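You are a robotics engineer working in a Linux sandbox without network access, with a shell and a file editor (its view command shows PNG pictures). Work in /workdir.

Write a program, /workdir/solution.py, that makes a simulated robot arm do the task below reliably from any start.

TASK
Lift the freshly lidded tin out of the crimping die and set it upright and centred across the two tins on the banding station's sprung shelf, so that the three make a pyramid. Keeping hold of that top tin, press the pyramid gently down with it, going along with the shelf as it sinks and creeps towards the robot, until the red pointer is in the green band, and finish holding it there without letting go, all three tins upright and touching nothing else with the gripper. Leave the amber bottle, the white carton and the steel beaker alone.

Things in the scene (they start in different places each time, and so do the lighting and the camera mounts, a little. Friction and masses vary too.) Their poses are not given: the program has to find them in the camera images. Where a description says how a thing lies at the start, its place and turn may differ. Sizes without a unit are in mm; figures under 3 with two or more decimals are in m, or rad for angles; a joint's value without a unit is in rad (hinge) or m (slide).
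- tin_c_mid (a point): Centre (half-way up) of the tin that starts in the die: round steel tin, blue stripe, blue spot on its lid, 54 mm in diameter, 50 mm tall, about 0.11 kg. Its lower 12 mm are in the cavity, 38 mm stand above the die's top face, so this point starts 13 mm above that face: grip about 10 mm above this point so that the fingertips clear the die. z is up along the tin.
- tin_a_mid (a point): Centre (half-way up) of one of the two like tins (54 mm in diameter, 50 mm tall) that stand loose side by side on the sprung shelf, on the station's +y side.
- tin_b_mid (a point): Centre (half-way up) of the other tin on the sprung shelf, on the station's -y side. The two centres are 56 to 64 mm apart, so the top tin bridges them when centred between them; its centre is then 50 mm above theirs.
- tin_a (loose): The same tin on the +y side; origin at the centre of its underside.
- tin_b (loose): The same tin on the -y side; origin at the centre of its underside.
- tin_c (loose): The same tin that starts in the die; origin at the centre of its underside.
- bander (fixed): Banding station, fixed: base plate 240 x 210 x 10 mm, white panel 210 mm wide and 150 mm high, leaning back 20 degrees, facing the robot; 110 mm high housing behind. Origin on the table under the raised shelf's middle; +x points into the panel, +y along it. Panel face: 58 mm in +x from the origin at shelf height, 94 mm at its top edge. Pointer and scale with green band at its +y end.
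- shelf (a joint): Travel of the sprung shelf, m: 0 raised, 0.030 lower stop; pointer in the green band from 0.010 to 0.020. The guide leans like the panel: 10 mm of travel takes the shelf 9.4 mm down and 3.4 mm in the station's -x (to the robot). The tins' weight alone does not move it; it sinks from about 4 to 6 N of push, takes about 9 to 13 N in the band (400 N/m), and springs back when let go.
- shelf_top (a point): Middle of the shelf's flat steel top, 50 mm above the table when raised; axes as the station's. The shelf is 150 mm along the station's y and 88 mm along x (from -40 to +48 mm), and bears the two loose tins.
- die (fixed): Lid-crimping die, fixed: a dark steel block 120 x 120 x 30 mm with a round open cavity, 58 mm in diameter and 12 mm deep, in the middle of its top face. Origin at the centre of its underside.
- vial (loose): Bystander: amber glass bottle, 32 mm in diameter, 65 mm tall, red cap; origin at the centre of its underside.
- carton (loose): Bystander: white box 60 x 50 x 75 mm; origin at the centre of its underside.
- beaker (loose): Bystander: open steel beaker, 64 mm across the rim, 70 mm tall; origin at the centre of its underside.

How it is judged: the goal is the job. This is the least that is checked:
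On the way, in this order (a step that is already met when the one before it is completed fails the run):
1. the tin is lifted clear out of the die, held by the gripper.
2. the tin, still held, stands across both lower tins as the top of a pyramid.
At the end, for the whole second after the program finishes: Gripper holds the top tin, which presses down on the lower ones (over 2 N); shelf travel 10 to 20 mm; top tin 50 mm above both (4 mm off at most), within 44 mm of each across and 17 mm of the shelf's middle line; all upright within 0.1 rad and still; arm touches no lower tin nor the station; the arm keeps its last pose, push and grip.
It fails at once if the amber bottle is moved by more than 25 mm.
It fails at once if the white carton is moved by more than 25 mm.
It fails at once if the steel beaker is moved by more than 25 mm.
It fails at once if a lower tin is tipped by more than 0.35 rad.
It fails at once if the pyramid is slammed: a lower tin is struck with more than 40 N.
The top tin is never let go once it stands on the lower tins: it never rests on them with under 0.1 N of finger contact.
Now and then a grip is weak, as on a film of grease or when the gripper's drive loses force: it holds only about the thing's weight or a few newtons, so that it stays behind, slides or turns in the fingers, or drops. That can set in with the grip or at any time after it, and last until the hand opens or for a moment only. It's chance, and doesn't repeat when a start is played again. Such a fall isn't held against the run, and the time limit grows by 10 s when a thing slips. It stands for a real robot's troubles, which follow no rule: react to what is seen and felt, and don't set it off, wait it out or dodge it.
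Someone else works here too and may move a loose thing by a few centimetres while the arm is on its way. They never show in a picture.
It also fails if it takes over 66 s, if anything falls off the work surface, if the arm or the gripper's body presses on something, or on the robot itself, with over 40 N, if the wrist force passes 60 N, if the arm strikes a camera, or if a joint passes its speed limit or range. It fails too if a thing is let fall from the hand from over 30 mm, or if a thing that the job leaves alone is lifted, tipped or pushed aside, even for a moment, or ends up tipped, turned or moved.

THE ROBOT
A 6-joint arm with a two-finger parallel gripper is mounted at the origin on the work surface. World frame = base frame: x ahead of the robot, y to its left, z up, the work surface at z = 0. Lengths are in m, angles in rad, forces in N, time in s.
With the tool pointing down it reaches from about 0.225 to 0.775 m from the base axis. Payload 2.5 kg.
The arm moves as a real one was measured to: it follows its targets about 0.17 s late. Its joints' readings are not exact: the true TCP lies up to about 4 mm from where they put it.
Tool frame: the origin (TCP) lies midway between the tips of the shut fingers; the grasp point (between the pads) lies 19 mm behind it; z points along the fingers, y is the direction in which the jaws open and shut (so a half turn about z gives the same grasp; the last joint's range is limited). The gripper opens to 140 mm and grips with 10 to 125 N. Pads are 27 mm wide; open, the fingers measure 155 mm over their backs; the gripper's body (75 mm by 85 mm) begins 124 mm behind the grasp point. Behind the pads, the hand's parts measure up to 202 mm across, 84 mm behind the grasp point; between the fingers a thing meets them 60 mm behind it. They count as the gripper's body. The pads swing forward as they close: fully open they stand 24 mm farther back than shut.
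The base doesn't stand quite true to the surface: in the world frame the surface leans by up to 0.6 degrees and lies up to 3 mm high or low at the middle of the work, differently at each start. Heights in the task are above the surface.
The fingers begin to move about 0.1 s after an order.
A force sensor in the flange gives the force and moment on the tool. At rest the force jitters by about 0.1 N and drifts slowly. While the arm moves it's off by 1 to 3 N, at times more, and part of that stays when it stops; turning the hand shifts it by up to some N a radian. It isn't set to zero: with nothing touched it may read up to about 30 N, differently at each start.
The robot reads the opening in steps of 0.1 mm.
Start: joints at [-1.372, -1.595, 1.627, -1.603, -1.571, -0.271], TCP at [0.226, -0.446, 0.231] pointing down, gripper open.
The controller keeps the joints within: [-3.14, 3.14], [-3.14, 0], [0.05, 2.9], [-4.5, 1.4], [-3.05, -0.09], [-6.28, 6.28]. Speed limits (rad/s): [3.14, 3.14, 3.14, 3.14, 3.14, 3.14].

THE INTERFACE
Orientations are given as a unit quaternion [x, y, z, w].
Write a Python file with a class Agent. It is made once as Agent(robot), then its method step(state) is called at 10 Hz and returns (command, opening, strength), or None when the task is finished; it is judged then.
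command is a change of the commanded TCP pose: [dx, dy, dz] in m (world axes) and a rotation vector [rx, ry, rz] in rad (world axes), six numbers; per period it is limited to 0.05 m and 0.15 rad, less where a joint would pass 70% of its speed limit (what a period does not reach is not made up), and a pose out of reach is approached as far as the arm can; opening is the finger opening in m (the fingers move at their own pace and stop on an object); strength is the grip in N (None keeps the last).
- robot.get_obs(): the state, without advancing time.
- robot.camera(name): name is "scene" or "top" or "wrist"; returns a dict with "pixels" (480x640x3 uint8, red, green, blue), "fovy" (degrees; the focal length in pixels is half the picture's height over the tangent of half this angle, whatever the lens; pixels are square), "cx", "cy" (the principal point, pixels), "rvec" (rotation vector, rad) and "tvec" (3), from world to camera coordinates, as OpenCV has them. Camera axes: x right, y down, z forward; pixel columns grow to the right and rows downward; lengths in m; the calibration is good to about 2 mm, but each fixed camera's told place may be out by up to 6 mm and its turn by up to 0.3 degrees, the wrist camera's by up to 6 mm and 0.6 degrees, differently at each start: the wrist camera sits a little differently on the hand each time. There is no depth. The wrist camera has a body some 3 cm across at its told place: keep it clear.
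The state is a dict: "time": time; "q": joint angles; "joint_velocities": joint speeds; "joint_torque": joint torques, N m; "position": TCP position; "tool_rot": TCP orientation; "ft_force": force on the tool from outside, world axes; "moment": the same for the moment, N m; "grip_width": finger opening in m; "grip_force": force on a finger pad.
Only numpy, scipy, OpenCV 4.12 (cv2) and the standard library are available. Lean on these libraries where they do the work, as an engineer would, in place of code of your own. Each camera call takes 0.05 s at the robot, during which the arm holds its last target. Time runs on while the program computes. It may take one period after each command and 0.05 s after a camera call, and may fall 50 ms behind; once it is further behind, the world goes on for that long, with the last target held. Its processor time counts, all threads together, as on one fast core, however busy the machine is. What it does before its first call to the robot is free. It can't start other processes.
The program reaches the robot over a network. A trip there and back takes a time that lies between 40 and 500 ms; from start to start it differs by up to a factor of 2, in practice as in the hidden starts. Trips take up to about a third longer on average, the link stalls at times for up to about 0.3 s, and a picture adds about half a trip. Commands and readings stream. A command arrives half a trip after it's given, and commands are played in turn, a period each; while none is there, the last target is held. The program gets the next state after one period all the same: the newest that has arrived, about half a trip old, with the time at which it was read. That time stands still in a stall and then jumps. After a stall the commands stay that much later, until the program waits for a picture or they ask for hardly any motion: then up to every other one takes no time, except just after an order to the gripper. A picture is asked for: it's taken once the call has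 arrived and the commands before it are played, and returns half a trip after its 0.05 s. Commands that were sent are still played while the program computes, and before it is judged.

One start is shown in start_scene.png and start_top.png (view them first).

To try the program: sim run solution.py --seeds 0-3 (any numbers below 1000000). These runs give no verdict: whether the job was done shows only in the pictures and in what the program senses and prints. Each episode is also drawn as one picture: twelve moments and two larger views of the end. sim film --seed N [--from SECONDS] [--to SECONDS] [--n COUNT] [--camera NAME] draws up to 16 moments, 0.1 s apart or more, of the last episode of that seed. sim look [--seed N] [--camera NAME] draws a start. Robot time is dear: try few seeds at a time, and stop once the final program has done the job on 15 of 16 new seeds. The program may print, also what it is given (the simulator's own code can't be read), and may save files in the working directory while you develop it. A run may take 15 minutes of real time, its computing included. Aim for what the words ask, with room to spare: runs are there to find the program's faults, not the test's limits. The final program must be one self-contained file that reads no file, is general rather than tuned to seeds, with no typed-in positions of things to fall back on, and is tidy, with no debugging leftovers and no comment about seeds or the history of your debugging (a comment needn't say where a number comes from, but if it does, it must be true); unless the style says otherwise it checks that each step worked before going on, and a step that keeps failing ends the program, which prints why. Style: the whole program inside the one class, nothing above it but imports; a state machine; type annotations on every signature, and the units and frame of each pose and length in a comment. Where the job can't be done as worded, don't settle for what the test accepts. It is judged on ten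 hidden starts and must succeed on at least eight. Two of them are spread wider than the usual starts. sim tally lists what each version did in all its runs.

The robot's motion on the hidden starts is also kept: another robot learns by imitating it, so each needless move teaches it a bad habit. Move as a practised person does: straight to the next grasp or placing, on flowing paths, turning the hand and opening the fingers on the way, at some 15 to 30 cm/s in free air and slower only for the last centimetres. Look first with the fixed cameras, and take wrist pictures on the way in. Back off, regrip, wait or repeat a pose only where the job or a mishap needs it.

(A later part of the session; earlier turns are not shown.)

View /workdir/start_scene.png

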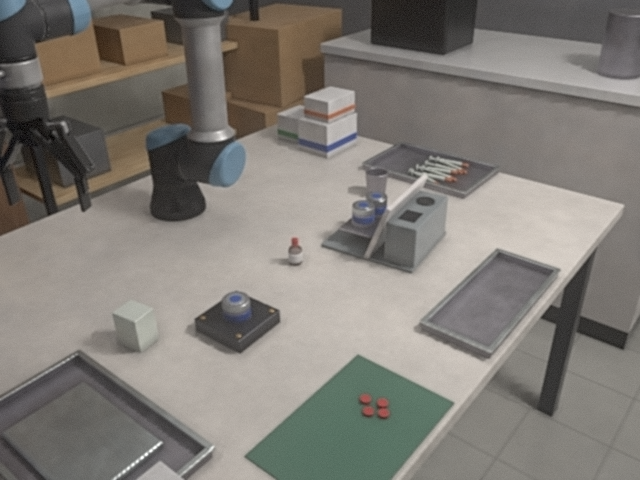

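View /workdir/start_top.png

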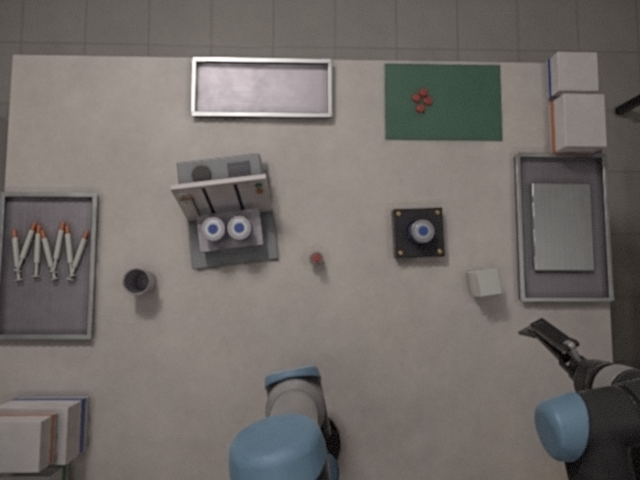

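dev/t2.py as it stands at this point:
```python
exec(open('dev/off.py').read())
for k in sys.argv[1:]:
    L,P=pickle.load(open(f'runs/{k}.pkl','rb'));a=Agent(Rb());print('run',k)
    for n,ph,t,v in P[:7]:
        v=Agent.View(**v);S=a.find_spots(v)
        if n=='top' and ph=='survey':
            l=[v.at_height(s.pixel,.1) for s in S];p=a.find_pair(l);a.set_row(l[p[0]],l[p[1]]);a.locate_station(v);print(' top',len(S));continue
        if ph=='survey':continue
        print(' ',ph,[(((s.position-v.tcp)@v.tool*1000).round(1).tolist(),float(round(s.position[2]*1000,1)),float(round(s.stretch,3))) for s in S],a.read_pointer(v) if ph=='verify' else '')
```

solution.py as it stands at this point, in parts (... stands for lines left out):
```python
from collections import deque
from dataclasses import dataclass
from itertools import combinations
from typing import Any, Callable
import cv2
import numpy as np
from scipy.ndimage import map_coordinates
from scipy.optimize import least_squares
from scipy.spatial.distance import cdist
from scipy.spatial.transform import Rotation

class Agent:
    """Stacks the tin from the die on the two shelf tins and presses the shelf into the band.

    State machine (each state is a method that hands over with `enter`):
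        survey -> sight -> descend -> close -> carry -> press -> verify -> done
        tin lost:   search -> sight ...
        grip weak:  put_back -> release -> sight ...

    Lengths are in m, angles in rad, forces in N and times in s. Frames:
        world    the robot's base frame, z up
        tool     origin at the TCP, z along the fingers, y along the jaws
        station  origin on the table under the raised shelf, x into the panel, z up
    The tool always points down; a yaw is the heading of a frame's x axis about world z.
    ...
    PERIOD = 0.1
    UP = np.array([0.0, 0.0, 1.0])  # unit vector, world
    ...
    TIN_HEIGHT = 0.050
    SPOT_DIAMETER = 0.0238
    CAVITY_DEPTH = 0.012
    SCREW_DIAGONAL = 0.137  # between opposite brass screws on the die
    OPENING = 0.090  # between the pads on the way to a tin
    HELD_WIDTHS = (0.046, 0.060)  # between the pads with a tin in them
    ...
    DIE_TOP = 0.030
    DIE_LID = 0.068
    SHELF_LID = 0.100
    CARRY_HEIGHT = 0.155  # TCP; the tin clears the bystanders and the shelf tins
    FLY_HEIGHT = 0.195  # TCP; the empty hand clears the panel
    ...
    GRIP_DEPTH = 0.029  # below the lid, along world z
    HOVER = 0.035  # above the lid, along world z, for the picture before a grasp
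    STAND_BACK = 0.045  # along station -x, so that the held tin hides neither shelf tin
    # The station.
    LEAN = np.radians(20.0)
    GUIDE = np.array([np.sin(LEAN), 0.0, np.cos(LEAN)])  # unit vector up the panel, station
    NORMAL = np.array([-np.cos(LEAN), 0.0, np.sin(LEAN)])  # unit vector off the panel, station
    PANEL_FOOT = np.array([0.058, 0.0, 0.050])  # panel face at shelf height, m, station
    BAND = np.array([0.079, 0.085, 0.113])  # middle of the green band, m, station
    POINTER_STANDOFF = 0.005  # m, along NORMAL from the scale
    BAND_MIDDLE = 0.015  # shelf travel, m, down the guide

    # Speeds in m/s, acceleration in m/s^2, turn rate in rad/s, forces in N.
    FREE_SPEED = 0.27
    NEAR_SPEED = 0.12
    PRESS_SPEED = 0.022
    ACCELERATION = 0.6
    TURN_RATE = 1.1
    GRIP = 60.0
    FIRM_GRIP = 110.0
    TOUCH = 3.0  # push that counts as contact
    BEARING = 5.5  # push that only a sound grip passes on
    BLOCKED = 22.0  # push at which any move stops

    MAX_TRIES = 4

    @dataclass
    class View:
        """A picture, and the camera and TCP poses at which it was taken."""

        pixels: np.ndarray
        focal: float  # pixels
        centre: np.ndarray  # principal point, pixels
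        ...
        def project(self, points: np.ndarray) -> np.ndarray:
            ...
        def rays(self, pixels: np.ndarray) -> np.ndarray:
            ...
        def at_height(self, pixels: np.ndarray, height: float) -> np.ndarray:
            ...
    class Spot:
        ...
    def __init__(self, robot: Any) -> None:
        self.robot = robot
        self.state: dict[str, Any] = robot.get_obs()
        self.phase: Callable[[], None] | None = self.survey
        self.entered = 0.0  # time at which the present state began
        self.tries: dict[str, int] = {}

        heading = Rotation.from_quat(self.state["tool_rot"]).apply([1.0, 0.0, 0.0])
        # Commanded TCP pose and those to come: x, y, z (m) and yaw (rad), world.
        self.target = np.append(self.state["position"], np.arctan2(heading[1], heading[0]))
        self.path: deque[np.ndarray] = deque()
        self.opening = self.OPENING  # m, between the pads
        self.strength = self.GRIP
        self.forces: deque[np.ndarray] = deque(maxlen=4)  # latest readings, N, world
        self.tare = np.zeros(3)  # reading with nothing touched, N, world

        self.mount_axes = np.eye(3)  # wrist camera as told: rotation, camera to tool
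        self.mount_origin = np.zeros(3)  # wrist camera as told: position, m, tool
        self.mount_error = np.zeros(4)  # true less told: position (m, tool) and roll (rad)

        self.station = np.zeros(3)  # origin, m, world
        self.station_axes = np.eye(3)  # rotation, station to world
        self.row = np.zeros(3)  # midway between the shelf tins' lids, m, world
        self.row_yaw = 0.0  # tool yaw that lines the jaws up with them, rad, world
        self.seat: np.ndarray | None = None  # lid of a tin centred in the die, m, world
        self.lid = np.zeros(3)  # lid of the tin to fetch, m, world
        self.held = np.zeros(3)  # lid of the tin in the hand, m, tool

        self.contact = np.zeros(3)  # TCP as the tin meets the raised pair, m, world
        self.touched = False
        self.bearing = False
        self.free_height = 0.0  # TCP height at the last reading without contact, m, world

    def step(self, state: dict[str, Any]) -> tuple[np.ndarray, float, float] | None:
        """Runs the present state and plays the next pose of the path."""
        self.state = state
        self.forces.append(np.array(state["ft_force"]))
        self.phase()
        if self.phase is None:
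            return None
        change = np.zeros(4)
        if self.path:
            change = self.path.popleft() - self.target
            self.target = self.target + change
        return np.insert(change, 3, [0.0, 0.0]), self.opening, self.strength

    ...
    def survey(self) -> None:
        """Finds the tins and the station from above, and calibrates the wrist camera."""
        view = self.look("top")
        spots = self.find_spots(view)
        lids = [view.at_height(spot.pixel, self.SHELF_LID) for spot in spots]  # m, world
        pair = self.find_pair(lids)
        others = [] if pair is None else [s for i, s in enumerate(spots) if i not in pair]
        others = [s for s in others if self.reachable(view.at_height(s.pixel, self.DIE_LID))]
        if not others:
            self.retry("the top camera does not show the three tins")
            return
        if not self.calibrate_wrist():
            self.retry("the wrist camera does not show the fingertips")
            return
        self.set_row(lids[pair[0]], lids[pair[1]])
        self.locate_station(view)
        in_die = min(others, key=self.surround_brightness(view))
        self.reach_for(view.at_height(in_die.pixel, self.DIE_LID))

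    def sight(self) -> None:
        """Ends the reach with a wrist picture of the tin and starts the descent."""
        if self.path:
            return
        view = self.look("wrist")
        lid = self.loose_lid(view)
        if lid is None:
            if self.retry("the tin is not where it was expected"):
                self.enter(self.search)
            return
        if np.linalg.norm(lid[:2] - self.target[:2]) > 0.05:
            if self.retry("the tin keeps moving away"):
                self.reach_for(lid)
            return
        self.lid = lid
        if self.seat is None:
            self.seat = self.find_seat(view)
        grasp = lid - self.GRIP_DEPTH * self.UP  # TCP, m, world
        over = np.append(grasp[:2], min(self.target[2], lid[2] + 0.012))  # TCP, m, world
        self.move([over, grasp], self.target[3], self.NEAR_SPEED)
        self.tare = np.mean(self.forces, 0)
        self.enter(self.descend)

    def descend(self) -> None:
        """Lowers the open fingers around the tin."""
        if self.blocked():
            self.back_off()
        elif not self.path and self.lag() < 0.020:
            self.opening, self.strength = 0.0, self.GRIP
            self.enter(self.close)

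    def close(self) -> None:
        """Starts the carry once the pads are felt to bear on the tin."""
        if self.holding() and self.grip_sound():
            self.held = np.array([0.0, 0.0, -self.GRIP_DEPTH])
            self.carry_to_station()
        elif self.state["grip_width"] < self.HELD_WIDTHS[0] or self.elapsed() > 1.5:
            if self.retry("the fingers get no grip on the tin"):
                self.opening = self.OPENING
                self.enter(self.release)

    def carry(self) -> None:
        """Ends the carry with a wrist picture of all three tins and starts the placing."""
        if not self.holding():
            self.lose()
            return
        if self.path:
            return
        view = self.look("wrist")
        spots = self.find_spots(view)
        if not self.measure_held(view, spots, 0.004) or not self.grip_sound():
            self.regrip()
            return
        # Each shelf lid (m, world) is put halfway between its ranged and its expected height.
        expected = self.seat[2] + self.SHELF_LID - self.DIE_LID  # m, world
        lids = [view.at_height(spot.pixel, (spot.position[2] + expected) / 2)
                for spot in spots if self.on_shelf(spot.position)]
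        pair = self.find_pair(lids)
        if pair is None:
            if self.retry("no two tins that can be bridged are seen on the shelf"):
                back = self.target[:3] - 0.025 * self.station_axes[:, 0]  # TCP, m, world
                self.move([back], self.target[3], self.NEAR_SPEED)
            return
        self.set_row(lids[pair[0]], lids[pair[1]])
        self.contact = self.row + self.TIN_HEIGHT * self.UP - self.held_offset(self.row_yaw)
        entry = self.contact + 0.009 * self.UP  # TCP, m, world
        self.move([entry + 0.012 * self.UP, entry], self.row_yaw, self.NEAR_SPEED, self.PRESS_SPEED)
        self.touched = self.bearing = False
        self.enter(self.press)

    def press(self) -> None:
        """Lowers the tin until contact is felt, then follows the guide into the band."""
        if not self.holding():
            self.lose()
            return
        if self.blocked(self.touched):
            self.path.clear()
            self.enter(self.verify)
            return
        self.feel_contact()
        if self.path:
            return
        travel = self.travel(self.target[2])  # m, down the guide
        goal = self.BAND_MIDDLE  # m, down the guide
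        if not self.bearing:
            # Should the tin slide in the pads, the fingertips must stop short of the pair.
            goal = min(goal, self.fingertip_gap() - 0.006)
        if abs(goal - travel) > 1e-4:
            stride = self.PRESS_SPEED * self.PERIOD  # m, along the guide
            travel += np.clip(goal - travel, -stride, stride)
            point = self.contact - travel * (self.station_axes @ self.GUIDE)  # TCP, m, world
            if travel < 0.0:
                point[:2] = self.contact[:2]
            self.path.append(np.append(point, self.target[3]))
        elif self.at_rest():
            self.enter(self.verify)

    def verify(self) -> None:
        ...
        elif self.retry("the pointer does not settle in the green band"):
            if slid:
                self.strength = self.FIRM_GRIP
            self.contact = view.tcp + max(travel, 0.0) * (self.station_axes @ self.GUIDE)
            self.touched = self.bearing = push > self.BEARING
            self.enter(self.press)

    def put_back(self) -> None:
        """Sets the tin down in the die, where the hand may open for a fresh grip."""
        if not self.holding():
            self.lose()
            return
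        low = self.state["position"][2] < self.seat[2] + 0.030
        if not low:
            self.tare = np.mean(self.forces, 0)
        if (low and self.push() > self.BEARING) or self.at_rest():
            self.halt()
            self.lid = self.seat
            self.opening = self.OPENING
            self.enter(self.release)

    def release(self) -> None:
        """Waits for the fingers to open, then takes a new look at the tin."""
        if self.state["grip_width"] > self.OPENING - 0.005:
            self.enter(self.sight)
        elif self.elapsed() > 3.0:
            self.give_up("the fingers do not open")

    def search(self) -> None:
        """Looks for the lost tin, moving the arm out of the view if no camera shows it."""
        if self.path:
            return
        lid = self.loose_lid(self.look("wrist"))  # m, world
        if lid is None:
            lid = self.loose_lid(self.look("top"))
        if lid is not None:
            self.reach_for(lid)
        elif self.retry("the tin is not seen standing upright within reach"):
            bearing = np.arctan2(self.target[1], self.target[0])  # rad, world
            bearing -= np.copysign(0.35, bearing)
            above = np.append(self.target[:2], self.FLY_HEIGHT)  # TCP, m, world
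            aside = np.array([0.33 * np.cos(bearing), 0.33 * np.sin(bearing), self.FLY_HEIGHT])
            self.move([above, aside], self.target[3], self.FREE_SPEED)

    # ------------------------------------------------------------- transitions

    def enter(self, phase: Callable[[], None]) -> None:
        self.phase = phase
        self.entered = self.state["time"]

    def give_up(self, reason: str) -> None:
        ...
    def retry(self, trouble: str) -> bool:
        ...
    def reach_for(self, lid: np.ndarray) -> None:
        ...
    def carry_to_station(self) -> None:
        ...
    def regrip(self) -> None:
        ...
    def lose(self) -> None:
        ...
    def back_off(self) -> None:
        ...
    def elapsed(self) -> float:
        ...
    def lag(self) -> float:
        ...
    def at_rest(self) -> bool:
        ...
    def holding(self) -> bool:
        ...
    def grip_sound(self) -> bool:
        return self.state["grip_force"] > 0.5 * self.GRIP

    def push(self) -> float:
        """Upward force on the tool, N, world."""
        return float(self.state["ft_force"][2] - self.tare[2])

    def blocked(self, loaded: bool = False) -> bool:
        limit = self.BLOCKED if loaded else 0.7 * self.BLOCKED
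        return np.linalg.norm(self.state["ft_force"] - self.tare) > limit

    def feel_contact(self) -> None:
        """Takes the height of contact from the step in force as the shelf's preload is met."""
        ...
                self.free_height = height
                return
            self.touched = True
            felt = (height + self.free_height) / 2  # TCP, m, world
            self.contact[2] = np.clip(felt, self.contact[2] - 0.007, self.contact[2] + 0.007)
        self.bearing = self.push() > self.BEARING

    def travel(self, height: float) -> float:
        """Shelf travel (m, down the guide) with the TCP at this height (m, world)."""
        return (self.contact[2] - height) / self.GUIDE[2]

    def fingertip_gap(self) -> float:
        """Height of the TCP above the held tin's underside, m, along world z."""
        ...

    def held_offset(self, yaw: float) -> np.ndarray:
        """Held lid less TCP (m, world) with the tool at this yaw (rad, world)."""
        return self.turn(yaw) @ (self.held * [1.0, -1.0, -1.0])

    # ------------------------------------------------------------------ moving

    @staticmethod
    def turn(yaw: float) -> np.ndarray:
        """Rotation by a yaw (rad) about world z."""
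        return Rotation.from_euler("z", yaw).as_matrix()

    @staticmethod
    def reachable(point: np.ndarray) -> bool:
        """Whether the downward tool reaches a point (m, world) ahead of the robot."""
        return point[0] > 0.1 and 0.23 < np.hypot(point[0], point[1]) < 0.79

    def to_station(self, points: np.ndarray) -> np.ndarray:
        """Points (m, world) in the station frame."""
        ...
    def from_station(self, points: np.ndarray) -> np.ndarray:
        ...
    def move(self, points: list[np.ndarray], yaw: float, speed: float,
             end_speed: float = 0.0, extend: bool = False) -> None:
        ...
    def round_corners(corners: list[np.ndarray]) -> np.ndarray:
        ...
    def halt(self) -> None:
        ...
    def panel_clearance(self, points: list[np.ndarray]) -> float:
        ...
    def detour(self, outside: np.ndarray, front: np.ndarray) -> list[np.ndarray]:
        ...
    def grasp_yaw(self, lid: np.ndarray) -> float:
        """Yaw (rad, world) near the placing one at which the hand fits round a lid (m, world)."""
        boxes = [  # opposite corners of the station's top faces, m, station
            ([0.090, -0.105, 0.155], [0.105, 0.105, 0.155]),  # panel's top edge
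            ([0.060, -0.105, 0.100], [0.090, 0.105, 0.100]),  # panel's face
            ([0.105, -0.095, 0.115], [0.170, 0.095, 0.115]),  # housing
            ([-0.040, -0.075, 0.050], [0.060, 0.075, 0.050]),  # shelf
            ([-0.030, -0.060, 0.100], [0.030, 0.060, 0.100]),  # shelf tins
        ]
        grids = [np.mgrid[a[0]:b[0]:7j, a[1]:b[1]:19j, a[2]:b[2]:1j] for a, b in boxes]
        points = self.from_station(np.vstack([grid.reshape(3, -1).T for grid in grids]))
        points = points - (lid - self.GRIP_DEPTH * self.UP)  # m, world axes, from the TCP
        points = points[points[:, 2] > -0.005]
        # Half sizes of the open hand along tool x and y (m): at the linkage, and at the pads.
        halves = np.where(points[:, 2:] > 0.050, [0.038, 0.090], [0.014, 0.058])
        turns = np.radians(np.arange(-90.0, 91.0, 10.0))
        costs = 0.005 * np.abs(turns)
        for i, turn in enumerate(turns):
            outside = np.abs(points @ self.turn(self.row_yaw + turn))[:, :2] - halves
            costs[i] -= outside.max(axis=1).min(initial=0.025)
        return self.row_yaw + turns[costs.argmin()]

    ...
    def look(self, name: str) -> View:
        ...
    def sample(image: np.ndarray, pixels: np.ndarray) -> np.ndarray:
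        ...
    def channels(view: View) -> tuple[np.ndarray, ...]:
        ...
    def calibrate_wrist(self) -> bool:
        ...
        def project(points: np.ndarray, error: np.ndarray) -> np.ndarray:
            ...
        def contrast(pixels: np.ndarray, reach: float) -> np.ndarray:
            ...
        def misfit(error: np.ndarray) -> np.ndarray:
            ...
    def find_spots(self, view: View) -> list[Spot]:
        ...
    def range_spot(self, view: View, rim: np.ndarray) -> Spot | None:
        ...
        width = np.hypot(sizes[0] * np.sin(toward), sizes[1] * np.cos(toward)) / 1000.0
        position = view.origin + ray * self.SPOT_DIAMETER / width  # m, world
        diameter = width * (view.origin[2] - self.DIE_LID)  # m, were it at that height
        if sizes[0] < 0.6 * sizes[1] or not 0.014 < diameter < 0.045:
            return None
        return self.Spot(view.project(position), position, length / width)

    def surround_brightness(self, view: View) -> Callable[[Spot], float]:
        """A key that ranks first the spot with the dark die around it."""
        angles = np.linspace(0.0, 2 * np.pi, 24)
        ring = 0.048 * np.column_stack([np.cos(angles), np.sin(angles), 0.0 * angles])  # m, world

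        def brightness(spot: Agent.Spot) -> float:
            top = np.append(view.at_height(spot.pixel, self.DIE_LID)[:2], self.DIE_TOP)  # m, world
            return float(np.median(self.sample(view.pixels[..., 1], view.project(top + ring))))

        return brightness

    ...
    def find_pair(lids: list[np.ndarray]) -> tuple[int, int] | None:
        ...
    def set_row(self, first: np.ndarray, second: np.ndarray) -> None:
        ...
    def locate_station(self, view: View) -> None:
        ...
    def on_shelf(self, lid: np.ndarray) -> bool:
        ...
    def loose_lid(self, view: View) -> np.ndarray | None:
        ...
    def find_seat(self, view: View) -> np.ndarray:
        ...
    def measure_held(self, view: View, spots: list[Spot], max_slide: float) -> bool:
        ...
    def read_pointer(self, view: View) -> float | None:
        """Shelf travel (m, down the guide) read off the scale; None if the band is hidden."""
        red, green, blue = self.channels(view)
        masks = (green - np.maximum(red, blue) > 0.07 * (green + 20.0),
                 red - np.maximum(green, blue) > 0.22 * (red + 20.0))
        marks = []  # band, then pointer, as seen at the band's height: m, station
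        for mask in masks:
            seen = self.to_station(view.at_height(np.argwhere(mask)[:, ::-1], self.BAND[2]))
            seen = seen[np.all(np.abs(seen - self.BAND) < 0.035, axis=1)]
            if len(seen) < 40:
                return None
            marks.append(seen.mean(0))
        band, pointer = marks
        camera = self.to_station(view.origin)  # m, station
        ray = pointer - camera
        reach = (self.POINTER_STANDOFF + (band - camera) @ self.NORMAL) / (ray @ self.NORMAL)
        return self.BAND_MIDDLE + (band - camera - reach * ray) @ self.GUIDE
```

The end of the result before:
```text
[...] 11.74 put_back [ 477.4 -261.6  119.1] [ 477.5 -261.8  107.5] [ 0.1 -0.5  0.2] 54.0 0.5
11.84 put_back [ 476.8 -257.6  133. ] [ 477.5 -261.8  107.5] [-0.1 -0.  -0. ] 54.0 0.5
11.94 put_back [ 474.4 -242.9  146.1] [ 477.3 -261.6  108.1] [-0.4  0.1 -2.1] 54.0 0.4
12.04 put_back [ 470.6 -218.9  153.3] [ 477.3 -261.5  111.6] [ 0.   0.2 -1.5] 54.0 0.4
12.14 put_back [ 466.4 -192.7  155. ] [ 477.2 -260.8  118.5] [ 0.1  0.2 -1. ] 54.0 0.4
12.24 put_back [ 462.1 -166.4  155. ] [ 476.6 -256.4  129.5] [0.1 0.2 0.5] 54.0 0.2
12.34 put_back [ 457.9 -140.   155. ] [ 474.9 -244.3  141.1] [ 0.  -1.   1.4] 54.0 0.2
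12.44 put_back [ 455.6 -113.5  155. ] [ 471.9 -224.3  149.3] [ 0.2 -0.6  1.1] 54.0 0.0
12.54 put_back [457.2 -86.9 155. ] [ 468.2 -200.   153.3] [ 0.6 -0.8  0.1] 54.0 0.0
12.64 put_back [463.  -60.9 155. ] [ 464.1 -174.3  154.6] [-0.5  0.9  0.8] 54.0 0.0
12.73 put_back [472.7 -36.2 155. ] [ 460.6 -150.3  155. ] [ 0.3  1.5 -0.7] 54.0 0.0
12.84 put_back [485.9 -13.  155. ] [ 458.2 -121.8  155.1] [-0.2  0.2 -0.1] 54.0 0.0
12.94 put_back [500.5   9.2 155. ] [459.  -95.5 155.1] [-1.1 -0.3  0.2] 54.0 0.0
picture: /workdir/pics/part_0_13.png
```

```bash
cd /workdir; cat > dev/t3.py <<'E'
exec(open('dev/off.py').read())
cr=[]
for k in range(1,15):
    L,P=pickle.load(open(f'runs/{k}.pkl','rb'));a=Agent(Rb())
    v=Agent.View(**P[0][3]);S=a.find_spots(v);l=[v.at_height(s.pixel,.1) for s in S];p=a.find_pair(l);a.set_row(l[p[0]],l[p[1]]);a.locate_station(v)
    for n,ph,t,v in P:
        if ph!='verify':continue
        v=Agent.View(**v);c=v.project(a.from_station(a.BAND)).astype(int)
        r,g,b=a.channels(v);sl=np.s_[c[1]-30:c[1]+30,c[0]-40:c[0]+40]
        print(k,a.read_pointer(v),np.sort(((g-(r+b)/2)/(g+20))[sl].ravel())[[-40,-150,-400]]*100,np.sort(((r-(g+b)/2)/(r+20))[sl].ravel())[[-40,-150,-400]]*100)
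        cr.append(cv2.resize(v.pixels[sl][...,::-1],None,fx=4,fy=4,interpolation=cv2.INTER_CUBIC))
while len(cr)%5:cr.append(cr[0]*0)
cv2.imwrite('dev/m.png',np.vstack([np.hstack(cr[i*5:i*5+5]) for i in range(len(cr)//5)]))
E
python3 dev/t3.py
```

View /workdir/dev/m.png

```text
1 0.014646985843082513 [13.48  8.41  2.09] [32.38 17.31  2.41]
2 0.013732419147549404 [11.59  6.21  1.17] [31.77 20.16  4.45]
3 0.015343014442850451 [13.79  7.72  0.75] [24.13 18.83  2.84]
4 0.01534601178839004 [9.52 6.78 0.84] [31.46 19.35  3.24]
5 0.015202723580555163 [10.37  7.11  0.6 ] [32.18 23.6   6.63]
6 0.014699081206917913 [16.22 10.32  0.54] [34.71 24.62  3.85]
7 0.015042300989222462 [17.12 12.73  1.22] [38.27 25.15  5.15]
8 0.014817781815917542 [12.08  8.23  0.97] [32.5  22.69  5.09]
9 0.015567936635056633 [14.25  9.57  0.24] [24.01 17.5   3.25]
10 0.01330193989951976 [15.88  7.15  0.3 ] [34.52 18.77  1.32]
11 0.013970689687363442 [10.31  5.95  0.53] [31.78 19.45  3.88]
12 0.015814030255157274 [12.66  8.33  0.59] [30.53 23.49  7.67]
14 None [0.68 0.54 0.4 ] [34.39 29.65 12.68]
14 None [6.05 3.48 0.62] [32.76 23.48  8.86]
```

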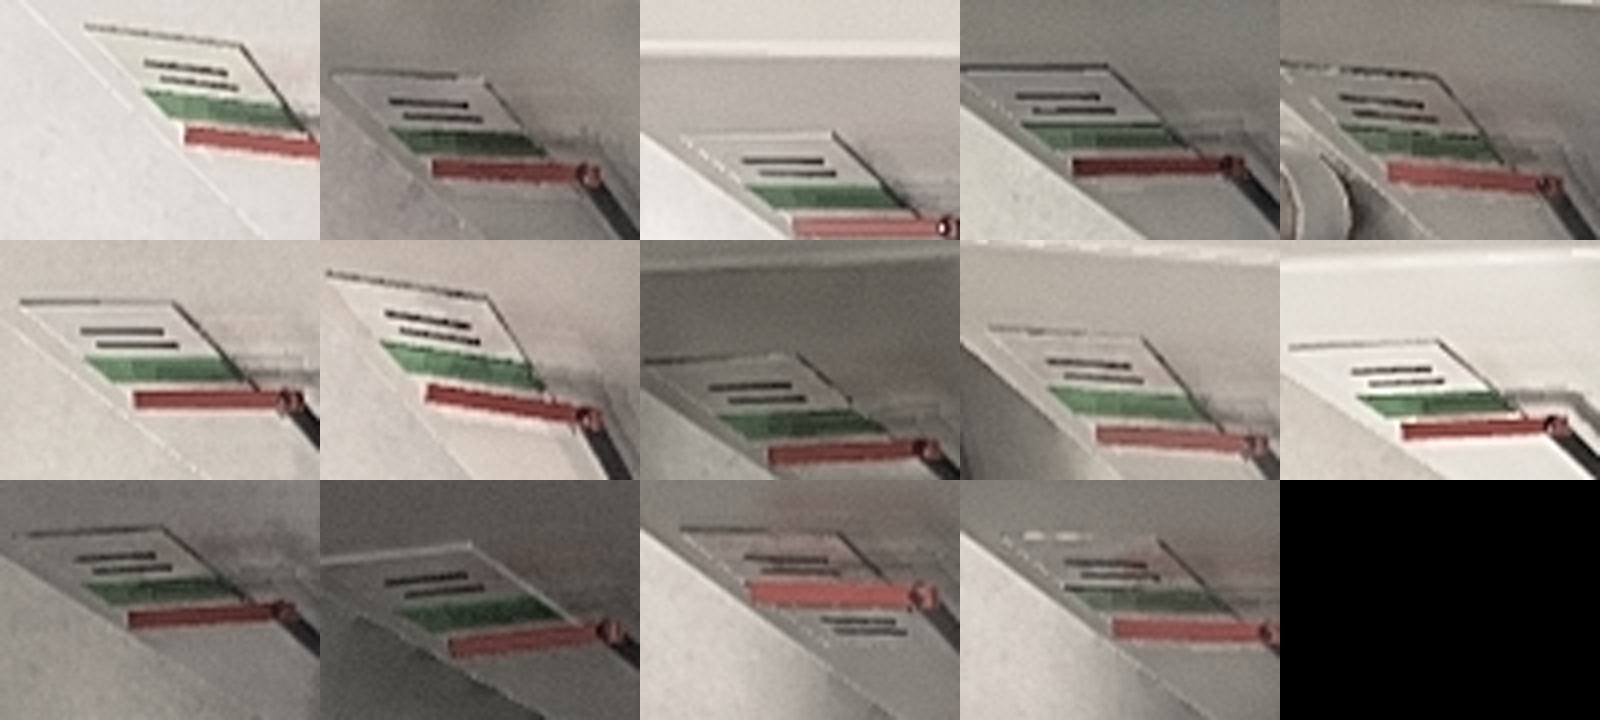

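```bash
cd /workdir; python3 - <<'E'
s=open('solution.py').read()
def rep(a,b):
    global s
    assert s.count(a)==1,(s.count(a),a);s=s.replace(a,b)
def between(a,b,new):
    global s
    i=s.index(a);j=s.index(b,i) if b else len(s);s=s[:i]+new+s[j:]
rep("        grip weak:  put_back -> release -> sight ...","        grip weak:  (withdraw ->) put_back -> release -> sight ...")
rep('''    BAND_MIDDLE = 0.015  # shelf travel, m, down the guide
''','''    BAND_MIDDLE = 0.015  # shelf travel, m, down the guide
    SPRING_RATE = 400.0  # N/m, down the guide
    BAND_PUSH = 11.5  # N, typical at BAND_MIDDLE
''')
rep("    MAX_TRIES = 4\n","    MAX_TRIES = 4\n    STATE_TIMEOUT = 12.0  # s\n")
rep("        self.forces: deque[np.ndarray] = deque(maxlen=4)  # latest readings, N, world\n","        self.recent: deque[dict[str, Any]] = deque([self.state], maxlen=4)\n")
rep('''        self.state = state
        self.forces.append(np.array(state["ft_force"]))
        self.phase()
''','''        if state["time"] > self.state["time"]:
            self.recent.append(state)
        self.state = state
        if self.elapsed() > self.STATE_TIMEOUT:
            self.give_up(f"the step '{self.phase.__name__}' does not end")
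        else:
            self.phase()
''')
s=s.replace("self.tare = np.mean(self.forces, 0)","self.take_tare()")
rep('''        in_die = min(others, key=self.surround_brightness(view))
        self.reach_for(view.at_height(in_die.pixel, self.DIE_LID))
''','''        self.reach_for(others[np.argmin([self.brightness_around(view, lid) for lid in others])])
''')
rep('''        others = [] if pair is None else [s for i, s in enumerate(spots) if i not in pair]
        others = [s for s in others if self.reachable(view.at_height(s.pixel, self.DIE_LID))]
        if not others:
''','''        others = [view.at_height(spot.pixel, self.DIE_LID) for spot in spots]  # m, world
        others = [p for i, p in enumerate(others) if pair and i not in pair and self.reachable(p)]
        if not others:
''')
between("    def surround_brightness","    @staticmethod\n    def find_pair",'''    def brightness_around(self, view: View, lid: np.ndarray) -> float:
        """Grey level round a lid (m, world), where the dark top of the die would be."""
        angles = np.linspace(0.0, 2 * np.pi, 24)
        ring = 0.048 * np.column_stack([np.cos(angles), np.sin(angles), 0.0 * angles])  # m, world
        ring += np.append(lid[:2], self.DIE_TOP)
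        return float(np.median(self.sample(view.pixels[..., 1], view.project(ring))))

''')
rep("self.elapsed() > 1.5","self.elapsed() > 2.0")
rep('''            self.lose()
            return
        if self.path:
            return
        view = self.look("wrist")
        spots''','''            self.lose()
            return
        if not self.grip_sound():
            self.strength = self.FIRM_GRIP
        if self.path:
            return
        view = self.look("wrist")
        spots''')
rep("        if self.blocked(self.touched):\n","        if self.blocked() or not self.grip_sound():\n")
between("        view = self.look(\"wrist\")\n        before = self.held","    def put_back",'''        view = self.look("wrist")
        before = self.held  # m, tool
        upright = self.measure_held(view, self.find_spots(view), 0.025)
        slide = before[2] - self.held[2]  # m, up the fingers
        slid = abs(slide) > 0.002
        push = self.push()
        readings = [  # shelf travel, m, down the guide: by the pointer, the arm and the spring
            self.read_pointer(view),
            self.travel(view.tcp[2] + slide) if self.touched else 0.0,
            self.BAND_MIDDLE + (push - self.BAND_PUSH) / self.SPRING_RATE,
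        ]
        travel = max(np.median([r for r in readings if r is not None]), 0.0)
        sound = upright and self.grip_sound() and self.fingertip_gap() > 0.004
        if sound and abs(travel - self.BAND_MIDDLE) < 0.003 and self.BEARING < push < self.BLOCKED:
            print(f"Done: shelf travel {travel * 1000:.1f} mm, push {push:.1f} N.")
            self.phase = None
        elif not sound or (slid and (self.fingertip_gap() < 0.010 or self.strength > self.GRIP)):
            self.strength = self.FIRM_GRIP
            rising = self.contact[2] > self.target[2]
            base = self.contact if rising else self.target[:3]  # TCP, m, world
            self.move([base, base + 0.008 * self.UP], self.target[3], 2 * self.PRESS_SPEED)
            self.enter(self.withdraw)
        elif self.retry("the pointer does not settle in the green band"):
            if slid:
                self.strength = self.FIRM_GRIP
            self.contact = self.target[:3] + travel * (self.station_axes @ self.GUIDE)
            self.touched = self.bearing = push > self.BEARING
            self.enter(self.press)

    def withdraw(self) -> None:
        """Lifts straight off the pair, and goes for a regrip only if the tin has come along."""
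        if not self.holding():
            self.lose()
            return
        if not self.at_rest():
            return
        view = self.look("wrist")
        self.measure_held(view, self.find_spots(view), 0.025)
        underside = view.tcp[2] - self.fingertip_gap()  # m, world
        if underside > self.row[2] + 0.005:
            self.regrip()
        elif self.retry("the grip can't lift the tin, so it has to be renewed on the pair"):
            self.opening = self.OPENING
            self.enter(self.release)

''')
rep("self.move([base, base + 0.008 * self.UP]","self.move([base, base + 0.010 * self.UP]")
between("            bearing = np.arctan2","    # ------------------------------------------------------------- transitions",'''            above = np.append(self.target[:2], self.FLY_HEIGHT)  # TCP, m, world
            inward = above[:2] * 0.32 / np.linalg.norm(above[:2])  # TCP, m, world
            self.move([above, np.append(inward, above[2])], self.target[3], self.FREE_SPEED)

''')
rep("moving the arm out of the view if no camera shows it","drawing the arm in if no camera shows it")
rep('''        elif self.elapsed() > 3.0:
            self.give_up("the fingers do not open")
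''','')
between("    def blocked(","    def travel(",'''    def take_tare(self) -> None:
        self.tare = np.mean([state["ft_force"] for state in self.recent], axis=0)

    def blocked(self) -> bool:
        return np.linalg.norm(self.state["ft_force"] - self.tare) > self.BLOCKED

    def feel_contact(self) -> None:
        """Takes the height of contact from the step in force as the shelf's preload is met."""
        height = self.state["position"][2]  # TCP, m, world
        earlier = self.recent[-2]
        if self.touched:
            self.bearing = self.push() > self.BEARING
        elif height > self.contact[2] + 0.009:
            self.take_tare()
            self.free_height = height
        elif self.push() < self.TOUCH:
            self.free_height = height
        elif earlier["ft_force"][2] - self.tare[2] > self.TOUCH:
            self.touched = True
            felt = (earlier["position"][2] + self.free_height) / 2  # TCP, m, world
            self.contact[2] += np.clip(felt - self.contact[2], -0.007, 0.007)

''')
rep('''        self.touched = self.bearing = False
        self.enter(self.press)''','''        self.touched = self.bearing = False
        self.take_tare()
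        self.enter(self.press)''')
rep('''        points = points - (lid''','''        if self.seat is not None:
            die = np.mgrid[-0.06:0.06:13j, -0.06:0.06:13j, 0:0:1j].reshape(3, -1).T  # m, world
            points = np.vstack([points, die + self.seat - (self.DIE_LID - self.DIE_TOP) * self.UP])
        points = points - (lid''')
between("        masks = (green - np.maximum","        camera = self.to_station",'''        pixel = view.project(self.from_station(self.BAND))
        marks = []  # band, then pointer, as seen at the band's height: m, station
        for main, rest in ((green, red + blue), (red, green + blue)):
            near = cv2.circle(np.zeros(red.shape), pixel.astype(int).tolist(), 45, 1.0, -1)
            colour = near * (main - rest / 2) / (main + 20.0)
            peak = np.partition(colour.ravel(), -40)[-40]
            mask = (colour > 0.55 * peak).astype(np.uint8)
            _, _, stats, middles = cv2.connectedComponentsWithStats(mask)
            middles = middles[1:][stats[1:, cv2.CC_STAT_AREA] > 50]
            if peak < 0.035 or len(middles) == 0:
                return None
            pixel = middles[cdist(middles, [pixel]).argmin()]
            marks.append(self.to_station(view.at_height(pixel, self.BAND[2])))
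        band, pointer = marks
''')
open('solution.py','w').write(s)
E
python3 dev/t3.py | cut -c1-30; awk 'length>100' solution.py
mk(){ cat solution.py dev/wrap.py dev/faults.py > dev/w.py; echo "FAULT=$1" >> dev/w.py; sim run dev/w.py --seeds $2; }
cat >> dev/faults.py <<'E'
Agent.real_sound=Agent.grip_sound
def grease(w,n):
    Agent.grip_sound=lambda s: s.real_sound() or (s.ft is not None and s.ft<1000)
    return mkweak(w,n)
E
mk "grease(0.0539,900)" 15; mk "grease(0.0540,7)" 16; mk "mkweak(0.0541,900)" 17
```

```text
1 0.014404984616593291 [13.48 
2 0.013792824097845505 [11.59 
3 0.015151507636694359 [13.79 
4 0.015622468594654184 [9.52 6
5 0.01517126446579634 [10.37  
6 0.014386417923533436 [16.22 
7 0.014992245875272535 [17.12 
8 0.014686935074336683 [12.08 
9 0.01565972518173769 [14.25  
10 0.01337812677711949 [15.88 
11 0.014132936653745444 [10.31
12 0.01578388868300006 [12.66 
14 None [0.68 0.54 0.4 ] [34.3
14 0.015399579736342399 [6.05 
seed 15: ran (38.18 s)
  peaks (forces smoothed over 0.04 s; joint_speed as a share of its limit): {'wrist_N': 9.85, 'joint_speed': 0.18}
  printed:
    log 15
       row [559.3 202.5 100. ] 63.3 -16.0
    0.0 sight [ 476. -332.   68.]
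    2.39 descend (array([ 477.3, -332.4,   63.6]), array([ 477.3, -332.4,   63.6]))
    3.78 close 
    4.29 carry (0.05181, 43, array([-6.2,  3.9, 27.9]))
       held [  0.9   0.3 -30.1] True [np.float64(0.993), np.float64(1.015), np.float64(0.986)]
       row [556.2 204.3  95.1] 63.7 -16.2
    7.19 press [555.5 204.9 115. ]
    7.69 verify 
       held [  0.9   0.3 -30.1] True [np.float64(0.993), np.float64(1.0), np.float64(1.016)]
       pointer -3.8 felt -41.9 contact [555.5 204.9 115. ]
    7.79 withdraw 
       held [  0.7   0.2 -29.8] True [np.float64(0.994), np.float64(1.001), np.float64(1.01)]
    Trying again: the tin slips in the fingers.
    9.11 put_back 
    13.82 release 
    14.32 sight [ 477.3 -332.4   63.6]
    14.43 descend (array([ 476.9, -332.6,   64.1]), array([ 477.3, -332.4,   63.6]))
    15.03 close 
    15.62 carry (0.05115, 60, array([ 1. , -0.2,  3.9]))
       held [  0.1   0.3 -28.8] True [np.float64(0.999), np.float64(1.02), np.float64(0.979)]
       row [556.3 204.4  94.8] 63.8 -16.3
    18.52 press [556.2 204.7 115.9]
    21.03 verify 
       held [  0.6   0.4 -35.2] True [np.float64(0.999)]
       pointer 12.2 felt 14.1 contact [556.2 204.7 121.9]
    Trying again: the pointer does not settle in the green band.
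    21.12 press [553.7 205.4 114.7]
    22.53 verify 
       held [  1.5   0.4 -38.9] True [np.float64(1.004)]
       pointer None felt 14.0 contact [553.7 205.4 114.7]
    22.63 withdraw 
       held [  1.3   0.3 -38.4] True [np.float64(1.006), np.float64(1.152)]
    Trying again: the tin slips in the fingers.
    24.33 put_back 
    29.04 release 
    29.54 sight [ 477.3 -332.4   63.6]
    29.63 descend (array([ 477.3, -332.8,   64.7]), array([ 477.3, -332.4,   63.6]))
    30.34 close 
    30.85 carry (0.05104, 60, array([ 0.8, -0.8,  6.3]))
       held [ -0.1   0.3 -28.6] True [np.float64(1.001), np.float64(1.012), np.float64(0.982)]
       row [556.4 204.3  95.2] 63.8 -16.1
    33.74 press [556.6 204.5 116.6]
    36.25 verify 
       held [ -0.2   0.2 -28.2] True [np.float64(1.001)]
       pointer 15.5 felt 13.8 contact [556.6 204.5 122.5]
    Done: shelf travel 14.4 mm, push 11.2 N.
    36.35 None 
seed 15 drawn, picture: /workdir/pics/film_19_15.png
1 run
seed 16: ran (14.63 s)
  peaks (forces smoothed over 0.04 s; joint_speed as a share of its limit): {'wrist_N': 9.85, 'joint_speed': 0.21}
  printed:
    log 16
       row [ 523.2 -349.8  100. ] 57.4 -6.2
    0.0 sight [642.  289.1  68. ]
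    4.34 descend (array([641.7, 296.9,  70.5]), array([641.7, 296.9,  70.5]))
    5.64 close 
    6.14 carry (0.05181, 43, array([-5.6, -0.7, 23.1]))
       held [  0.9   0.1 -29.7] True [np.float64(0.998), np.float64(0.996), np.float64(1.002)]
       row [ 526.9 -340.1  103.2] 57.2 -6.3
    9.43 press [ 526.1 -339.9  123.5]
    12.74 verify 
       held [  3.8  -0.  -40.9] True [np.float64(1.001)]
       pointer 13.6 felt 14.0 contact [ 526.1 -339.9  116.9]
    Done: shelf travel 13.5 mm, push 10.9 N.
    12.84 None 
seed 16 drawn, picture: /workdir/pics/film_20_16.png
1 run
seed 17: ran (21.37 s)
  peaks (forces smoothed over 0.04 s; joint_speed as a share of its limit): {'wrist_N': 9.8, 'joint_speed': 0.2}
  printed:
    log 17
       row [497.2 121.9 100. ] 62.8 6.2
    0.0 sight [ 446.8 -165.5   68. ]
    2.62 descend (array([ 453.2, -168.8,   67.8]), array([ 453.2, -168.8,   67.8]))
    3.89 close 
    4.39 carry (0.05115, 60, array([-0.7,  0.1,  8. ]))
       held [  0.    0.1 -28.7] True [np.float64(0.999), np.float64(1.0), np.float64(1.005)]
       row [501.2 118.5  99.8] 63.3 6.2
    6.29 press [501.2 118.6 121.1]
    7.96 verify 
       held [  0.4   0.2 -33.1] True [np.float64(1.002)]
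       pointer None felt 1.9 contact [501.2 118.6 121.1]
    8.06 withdraw 
       held [  0.8   0.2 -34.7] True [np.float64(0.997)]
    Trying again: the tin slips in the fingers.
    9.32 put_back 
    13.08 release 
    13.58 sight [ 453.2 -168.8   67.8]
    13.68 descend (array([ 453. , -168.8,   68.2]), array([ 453.2, -168.8,   67.8]))
    14.36 close 
    14.96 carry (0.05115, 60, array([1. , 0.8, 2.2]))
       held [  0.1   0.1 -28.9] True [np.float64(0.997), np.float64(0.995), np.float64(1.005)]
       row [501.3 118.5 100.1] 63.3 6.2
    16.86 press [501.2 118.6 121.3]
    19.49 verify 
       held [  0.1   0.1 -28.7] True [np.float64(0.997)]
       pointer 13.8 felt 14.0 contact [501.2 118.6 124.5]
    Done: shelf travel 13.8 mm, push 10.2 N.
    19.6 None 
seed 17 drawn, picture: /workdir/pics/film_21_17.png
1 run
```

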